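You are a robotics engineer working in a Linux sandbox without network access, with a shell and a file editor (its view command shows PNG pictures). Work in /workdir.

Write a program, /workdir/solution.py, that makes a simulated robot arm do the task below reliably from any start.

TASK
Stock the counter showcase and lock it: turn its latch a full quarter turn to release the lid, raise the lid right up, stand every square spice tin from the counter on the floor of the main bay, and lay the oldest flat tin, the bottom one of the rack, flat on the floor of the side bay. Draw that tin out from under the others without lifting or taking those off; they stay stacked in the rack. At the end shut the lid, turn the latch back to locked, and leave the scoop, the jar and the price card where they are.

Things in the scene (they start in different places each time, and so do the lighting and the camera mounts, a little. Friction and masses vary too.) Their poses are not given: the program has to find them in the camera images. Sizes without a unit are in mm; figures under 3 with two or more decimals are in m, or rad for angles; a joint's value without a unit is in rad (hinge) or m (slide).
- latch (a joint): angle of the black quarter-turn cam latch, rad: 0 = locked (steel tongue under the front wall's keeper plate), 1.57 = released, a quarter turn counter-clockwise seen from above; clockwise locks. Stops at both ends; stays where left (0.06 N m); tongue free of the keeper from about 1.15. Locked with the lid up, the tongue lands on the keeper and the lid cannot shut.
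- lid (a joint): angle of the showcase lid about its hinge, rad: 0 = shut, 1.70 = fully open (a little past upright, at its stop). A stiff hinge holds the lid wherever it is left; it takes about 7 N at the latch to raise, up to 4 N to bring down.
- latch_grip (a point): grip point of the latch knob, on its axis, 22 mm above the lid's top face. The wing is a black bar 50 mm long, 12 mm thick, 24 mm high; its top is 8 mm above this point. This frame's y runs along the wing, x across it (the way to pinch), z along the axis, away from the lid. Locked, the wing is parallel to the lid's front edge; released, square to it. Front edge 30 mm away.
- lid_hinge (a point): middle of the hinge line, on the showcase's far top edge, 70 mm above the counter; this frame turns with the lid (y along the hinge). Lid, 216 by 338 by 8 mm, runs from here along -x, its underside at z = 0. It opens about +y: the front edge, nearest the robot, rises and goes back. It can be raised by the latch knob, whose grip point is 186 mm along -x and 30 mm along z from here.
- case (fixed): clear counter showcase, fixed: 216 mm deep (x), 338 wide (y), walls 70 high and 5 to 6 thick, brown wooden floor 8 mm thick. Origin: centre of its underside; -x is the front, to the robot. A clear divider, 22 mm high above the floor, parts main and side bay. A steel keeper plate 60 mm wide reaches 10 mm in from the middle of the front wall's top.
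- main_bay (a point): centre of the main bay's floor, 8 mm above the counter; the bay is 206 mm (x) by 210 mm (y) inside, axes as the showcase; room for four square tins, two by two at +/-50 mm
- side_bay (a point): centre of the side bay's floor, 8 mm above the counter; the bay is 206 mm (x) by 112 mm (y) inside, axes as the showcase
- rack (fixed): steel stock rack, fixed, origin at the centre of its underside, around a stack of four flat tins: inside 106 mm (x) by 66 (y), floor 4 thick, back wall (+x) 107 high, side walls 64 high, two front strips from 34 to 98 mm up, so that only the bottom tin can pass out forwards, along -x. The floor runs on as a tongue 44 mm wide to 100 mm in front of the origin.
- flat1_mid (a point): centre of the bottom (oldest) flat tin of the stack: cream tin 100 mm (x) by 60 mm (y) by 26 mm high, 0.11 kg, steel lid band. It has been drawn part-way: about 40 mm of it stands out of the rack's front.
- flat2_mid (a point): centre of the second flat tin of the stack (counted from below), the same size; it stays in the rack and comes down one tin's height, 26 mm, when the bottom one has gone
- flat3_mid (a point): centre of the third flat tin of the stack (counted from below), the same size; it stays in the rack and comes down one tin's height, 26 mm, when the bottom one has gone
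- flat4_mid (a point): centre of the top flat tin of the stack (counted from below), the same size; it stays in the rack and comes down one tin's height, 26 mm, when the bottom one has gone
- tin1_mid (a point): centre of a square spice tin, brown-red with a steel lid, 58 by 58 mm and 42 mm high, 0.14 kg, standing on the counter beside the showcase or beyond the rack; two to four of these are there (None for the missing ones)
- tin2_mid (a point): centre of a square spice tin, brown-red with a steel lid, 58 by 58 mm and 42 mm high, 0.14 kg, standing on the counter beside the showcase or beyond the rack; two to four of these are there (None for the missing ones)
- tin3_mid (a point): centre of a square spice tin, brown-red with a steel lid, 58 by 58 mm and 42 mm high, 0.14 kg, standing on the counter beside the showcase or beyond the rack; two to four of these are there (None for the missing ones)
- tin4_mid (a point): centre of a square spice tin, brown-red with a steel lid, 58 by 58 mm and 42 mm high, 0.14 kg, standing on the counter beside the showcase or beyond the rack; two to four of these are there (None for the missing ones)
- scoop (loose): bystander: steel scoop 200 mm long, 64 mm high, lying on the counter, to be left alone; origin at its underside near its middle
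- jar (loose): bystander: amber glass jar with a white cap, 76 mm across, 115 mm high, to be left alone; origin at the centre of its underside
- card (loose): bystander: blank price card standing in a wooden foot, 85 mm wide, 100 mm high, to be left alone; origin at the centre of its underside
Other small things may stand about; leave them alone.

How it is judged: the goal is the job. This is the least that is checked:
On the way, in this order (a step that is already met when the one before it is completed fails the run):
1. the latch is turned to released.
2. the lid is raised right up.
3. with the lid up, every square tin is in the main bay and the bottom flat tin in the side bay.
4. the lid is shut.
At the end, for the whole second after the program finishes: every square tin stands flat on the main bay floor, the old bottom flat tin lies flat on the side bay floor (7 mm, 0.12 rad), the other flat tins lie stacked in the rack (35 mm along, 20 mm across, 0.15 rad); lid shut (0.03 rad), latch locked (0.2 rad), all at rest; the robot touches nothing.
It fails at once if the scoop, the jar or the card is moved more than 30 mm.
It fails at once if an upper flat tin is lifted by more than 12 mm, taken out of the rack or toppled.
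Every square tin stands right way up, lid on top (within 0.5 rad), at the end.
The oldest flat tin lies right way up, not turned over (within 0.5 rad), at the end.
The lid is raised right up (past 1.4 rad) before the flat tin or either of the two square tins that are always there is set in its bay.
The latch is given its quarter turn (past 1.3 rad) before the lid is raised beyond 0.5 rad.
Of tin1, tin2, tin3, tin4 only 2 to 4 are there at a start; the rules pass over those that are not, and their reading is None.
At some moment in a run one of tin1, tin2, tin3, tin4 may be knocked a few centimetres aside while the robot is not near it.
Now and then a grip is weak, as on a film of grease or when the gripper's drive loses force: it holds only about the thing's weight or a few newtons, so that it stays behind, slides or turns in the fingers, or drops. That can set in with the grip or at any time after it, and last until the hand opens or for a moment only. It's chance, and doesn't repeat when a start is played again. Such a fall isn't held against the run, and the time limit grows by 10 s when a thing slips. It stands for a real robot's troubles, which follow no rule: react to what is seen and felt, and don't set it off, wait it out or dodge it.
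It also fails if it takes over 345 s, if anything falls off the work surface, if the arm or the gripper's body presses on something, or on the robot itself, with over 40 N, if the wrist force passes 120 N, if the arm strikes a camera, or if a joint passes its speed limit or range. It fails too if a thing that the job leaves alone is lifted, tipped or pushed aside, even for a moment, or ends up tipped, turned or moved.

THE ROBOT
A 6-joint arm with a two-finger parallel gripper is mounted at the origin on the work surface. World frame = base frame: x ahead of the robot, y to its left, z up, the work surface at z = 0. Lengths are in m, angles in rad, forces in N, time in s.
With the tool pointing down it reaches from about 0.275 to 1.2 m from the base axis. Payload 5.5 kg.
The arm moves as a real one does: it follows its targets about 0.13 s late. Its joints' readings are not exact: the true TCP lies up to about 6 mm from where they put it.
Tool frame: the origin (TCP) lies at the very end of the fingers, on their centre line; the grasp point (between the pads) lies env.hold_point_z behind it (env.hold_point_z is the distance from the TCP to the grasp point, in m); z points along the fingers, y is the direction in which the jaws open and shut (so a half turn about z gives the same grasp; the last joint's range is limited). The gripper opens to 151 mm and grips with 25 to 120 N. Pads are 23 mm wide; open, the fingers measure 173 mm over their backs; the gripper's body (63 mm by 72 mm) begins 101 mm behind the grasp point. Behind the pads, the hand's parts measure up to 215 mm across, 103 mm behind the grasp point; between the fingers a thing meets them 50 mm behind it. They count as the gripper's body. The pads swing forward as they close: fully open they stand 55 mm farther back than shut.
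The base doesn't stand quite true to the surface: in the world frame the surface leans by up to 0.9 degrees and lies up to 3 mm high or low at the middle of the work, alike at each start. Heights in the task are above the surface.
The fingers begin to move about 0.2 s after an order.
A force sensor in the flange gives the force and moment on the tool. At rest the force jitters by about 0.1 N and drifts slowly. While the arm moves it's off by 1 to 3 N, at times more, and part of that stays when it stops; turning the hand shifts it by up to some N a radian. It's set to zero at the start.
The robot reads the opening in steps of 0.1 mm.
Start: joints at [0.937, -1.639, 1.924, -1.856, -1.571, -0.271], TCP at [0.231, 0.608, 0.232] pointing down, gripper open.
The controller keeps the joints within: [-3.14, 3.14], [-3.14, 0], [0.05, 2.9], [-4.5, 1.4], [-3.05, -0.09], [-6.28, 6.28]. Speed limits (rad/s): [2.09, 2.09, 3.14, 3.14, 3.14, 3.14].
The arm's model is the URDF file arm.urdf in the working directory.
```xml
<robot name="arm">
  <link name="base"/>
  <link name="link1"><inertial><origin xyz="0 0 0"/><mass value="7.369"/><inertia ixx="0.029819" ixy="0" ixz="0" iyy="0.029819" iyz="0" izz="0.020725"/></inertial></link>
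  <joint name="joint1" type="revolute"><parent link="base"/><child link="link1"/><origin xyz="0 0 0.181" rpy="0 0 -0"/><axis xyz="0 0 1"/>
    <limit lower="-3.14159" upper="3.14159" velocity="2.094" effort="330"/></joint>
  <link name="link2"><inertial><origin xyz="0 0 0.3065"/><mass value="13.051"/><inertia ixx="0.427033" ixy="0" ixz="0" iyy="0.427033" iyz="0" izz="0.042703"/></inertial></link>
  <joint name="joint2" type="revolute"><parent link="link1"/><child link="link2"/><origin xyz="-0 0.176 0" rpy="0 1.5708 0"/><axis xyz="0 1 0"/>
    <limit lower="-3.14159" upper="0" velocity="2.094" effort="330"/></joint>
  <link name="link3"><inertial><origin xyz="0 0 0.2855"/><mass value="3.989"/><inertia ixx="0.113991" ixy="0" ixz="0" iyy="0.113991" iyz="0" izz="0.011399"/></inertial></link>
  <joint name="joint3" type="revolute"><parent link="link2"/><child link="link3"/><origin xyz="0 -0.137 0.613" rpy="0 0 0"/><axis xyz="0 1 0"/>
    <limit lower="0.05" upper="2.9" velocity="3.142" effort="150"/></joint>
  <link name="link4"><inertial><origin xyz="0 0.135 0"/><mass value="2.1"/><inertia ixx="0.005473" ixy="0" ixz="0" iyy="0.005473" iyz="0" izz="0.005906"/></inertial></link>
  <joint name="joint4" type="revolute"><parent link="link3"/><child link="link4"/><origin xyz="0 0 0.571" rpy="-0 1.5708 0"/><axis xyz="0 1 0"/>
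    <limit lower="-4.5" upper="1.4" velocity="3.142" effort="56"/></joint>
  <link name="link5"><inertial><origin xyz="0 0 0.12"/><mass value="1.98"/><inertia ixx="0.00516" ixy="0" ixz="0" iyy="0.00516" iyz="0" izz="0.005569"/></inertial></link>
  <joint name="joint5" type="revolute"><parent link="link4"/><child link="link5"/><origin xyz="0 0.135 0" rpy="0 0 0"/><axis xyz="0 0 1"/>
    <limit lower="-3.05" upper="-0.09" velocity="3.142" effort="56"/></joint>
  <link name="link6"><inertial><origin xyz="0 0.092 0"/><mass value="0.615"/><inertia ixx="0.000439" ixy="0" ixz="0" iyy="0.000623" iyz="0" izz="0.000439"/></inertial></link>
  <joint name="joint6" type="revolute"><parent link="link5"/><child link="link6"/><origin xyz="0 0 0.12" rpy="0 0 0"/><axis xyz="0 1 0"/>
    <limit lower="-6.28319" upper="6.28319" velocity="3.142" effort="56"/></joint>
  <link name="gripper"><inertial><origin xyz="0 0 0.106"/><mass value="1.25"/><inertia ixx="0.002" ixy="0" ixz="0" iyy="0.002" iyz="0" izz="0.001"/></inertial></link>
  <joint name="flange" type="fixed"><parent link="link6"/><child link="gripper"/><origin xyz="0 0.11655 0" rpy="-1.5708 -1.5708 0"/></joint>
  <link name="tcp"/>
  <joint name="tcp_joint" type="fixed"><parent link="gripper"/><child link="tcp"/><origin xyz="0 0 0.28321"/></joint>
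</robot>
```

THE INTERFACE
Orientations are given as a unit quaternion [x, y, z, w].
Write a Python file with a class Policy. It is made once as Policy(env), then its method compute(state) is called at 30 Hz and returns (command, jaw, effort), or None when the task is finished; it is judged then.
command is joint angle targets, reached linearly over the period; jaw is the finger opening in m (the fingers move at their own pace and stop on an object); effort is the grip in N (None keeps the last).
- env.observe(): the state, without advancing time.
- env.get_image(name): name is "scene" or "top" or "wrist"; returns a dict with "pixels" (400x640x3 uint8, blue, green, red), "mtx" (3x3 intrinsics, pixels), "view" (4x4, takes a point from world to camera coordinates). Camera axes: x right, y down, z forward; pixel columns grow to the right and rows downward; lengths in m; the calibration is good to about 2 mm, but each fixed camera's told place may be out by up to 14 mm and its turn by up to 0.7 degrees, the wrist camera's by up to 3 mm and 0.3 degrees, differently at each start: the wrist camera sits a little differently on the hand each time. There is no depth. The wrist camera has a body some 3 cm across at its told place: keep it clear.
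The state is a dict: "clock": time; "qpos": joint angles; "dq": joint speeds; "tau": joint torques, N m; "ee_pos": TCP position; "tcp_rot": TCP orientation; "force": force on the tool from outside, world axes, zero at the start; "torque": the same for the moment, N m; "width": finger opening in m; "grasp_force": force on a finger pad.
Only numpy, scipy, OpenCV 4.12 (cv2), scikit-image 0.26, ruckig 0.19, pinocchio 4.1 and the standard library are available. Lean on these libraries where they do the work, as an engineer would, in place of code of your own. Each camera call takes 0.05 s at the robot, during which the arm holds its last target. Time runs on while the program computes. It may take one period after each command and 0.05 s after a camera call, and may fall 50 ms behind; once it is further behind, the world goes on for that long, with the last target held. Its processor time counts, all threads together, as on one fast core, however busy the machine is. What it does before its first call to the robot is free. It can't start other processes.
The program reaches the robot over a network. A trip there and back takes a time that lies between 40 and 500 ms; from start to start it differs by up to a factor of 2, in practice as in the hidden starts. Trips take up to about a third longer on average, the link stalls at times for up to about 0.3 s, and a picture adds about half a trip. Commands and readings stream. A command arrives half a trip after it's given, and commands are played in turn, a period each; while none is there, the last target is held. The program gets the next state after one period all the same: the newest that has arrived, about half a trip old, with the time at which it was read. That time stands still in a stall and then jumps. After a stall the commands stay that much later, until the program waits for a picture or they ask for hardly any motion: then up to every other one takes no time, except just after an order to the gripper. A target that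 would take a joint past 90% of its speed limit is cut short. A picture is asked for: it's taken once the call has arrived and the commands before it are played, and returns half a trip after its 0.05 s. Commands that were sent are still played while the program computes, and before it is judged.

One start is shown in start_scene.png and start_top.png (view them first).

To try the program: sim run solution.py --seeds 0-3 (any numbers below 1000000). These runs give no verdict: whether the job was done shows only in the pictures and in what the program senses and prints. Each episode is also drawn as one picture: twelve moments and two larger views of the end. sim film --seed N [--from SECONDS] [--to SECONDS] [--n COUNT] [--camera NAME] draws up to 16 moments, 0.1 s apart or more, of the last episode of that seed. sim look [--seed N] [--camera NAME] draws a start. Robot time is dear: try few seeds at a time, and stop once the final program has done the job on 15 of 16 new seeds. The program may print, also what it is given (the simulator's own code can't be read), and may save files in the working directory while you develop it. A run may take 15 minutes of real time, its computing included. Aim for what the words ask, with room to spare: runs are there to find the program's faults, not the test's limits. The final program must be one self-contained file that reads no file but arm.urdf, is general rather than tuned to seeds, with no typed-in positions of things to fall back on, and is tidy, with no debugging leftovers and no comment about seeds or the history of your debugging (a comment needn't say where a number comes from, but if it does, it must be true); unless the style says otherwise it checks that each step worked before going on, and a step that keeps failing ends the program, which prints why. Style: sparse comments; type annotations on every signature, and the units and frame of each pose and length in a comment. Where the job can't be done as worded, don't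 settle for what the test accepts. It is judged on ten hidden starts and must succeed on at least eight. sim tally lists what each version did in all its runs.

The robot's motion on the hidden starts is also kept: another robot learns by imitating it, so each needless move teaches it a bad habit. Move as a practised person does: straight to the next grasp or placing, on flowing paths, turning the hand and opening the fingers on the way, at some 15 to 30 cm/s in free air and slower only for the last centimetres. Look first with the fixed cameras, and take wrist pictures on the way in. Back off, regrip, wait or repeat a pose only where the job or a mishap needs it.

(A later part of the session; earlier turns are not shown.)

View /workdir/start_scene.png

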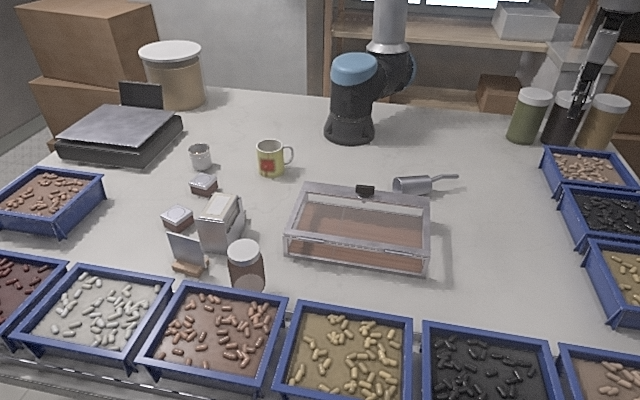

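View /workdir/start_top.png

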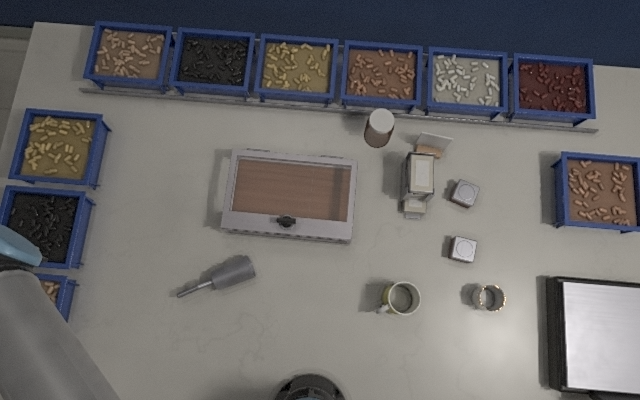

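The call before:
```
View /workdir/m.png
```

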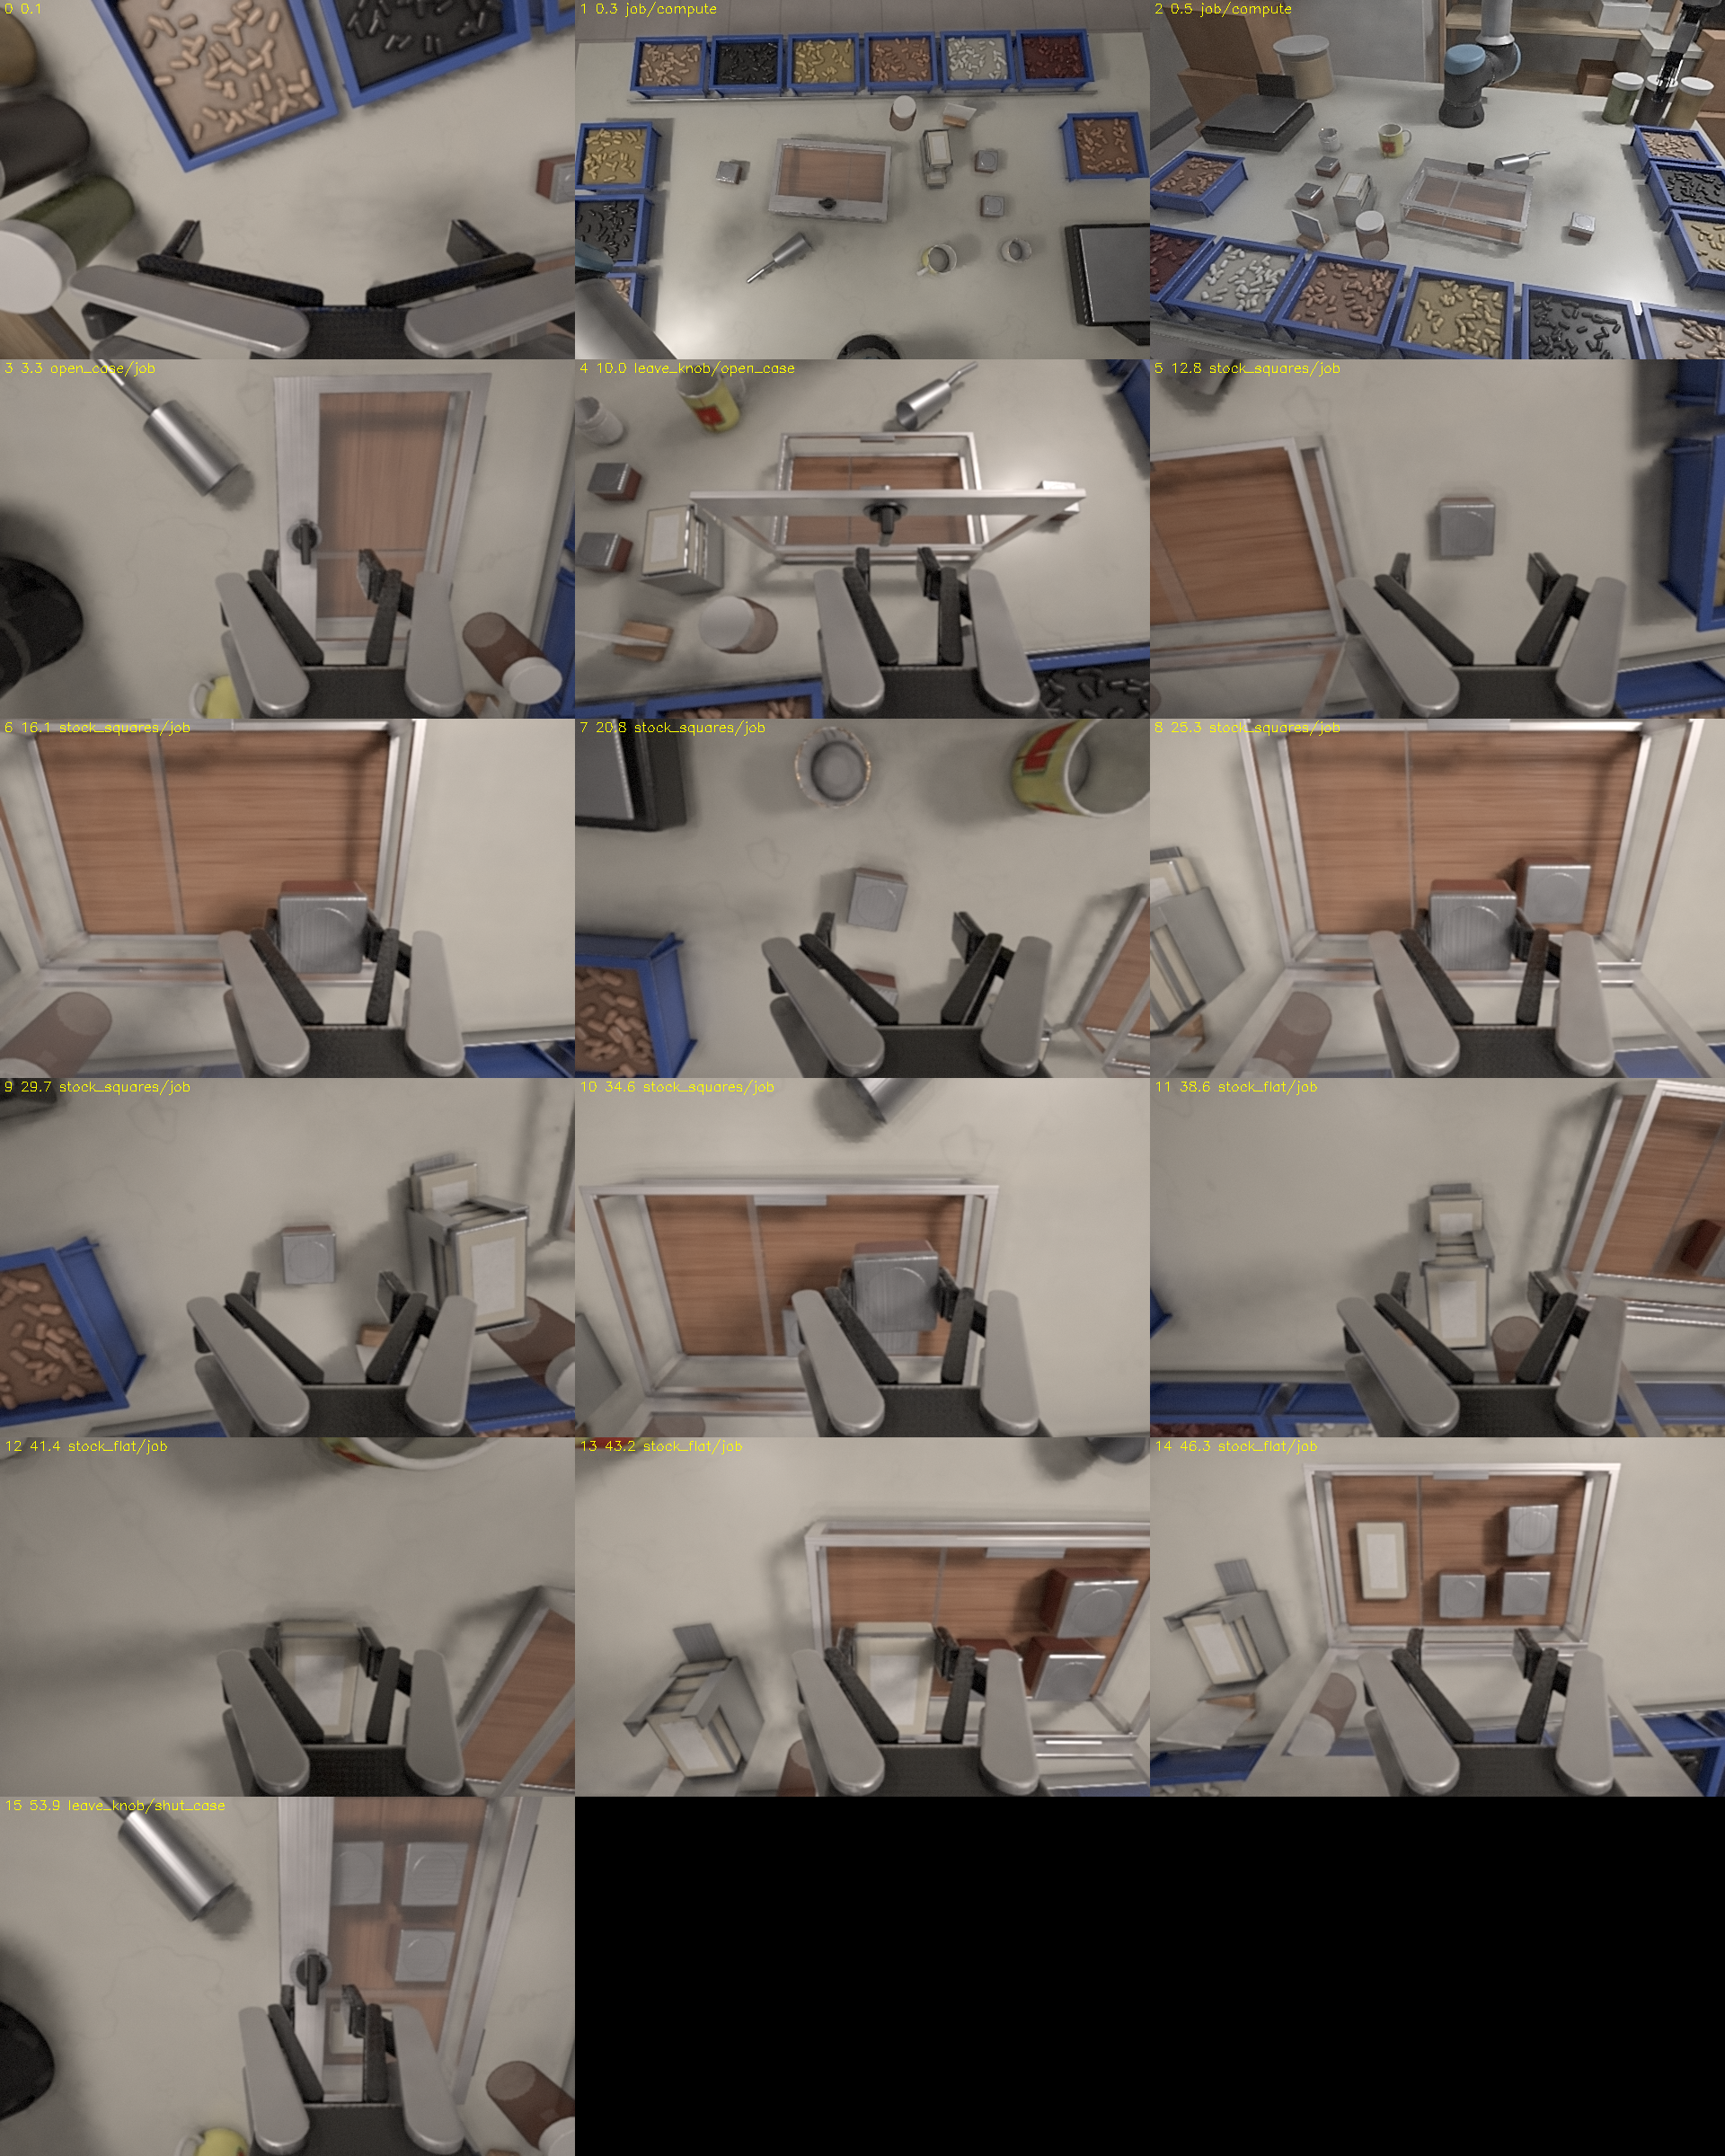

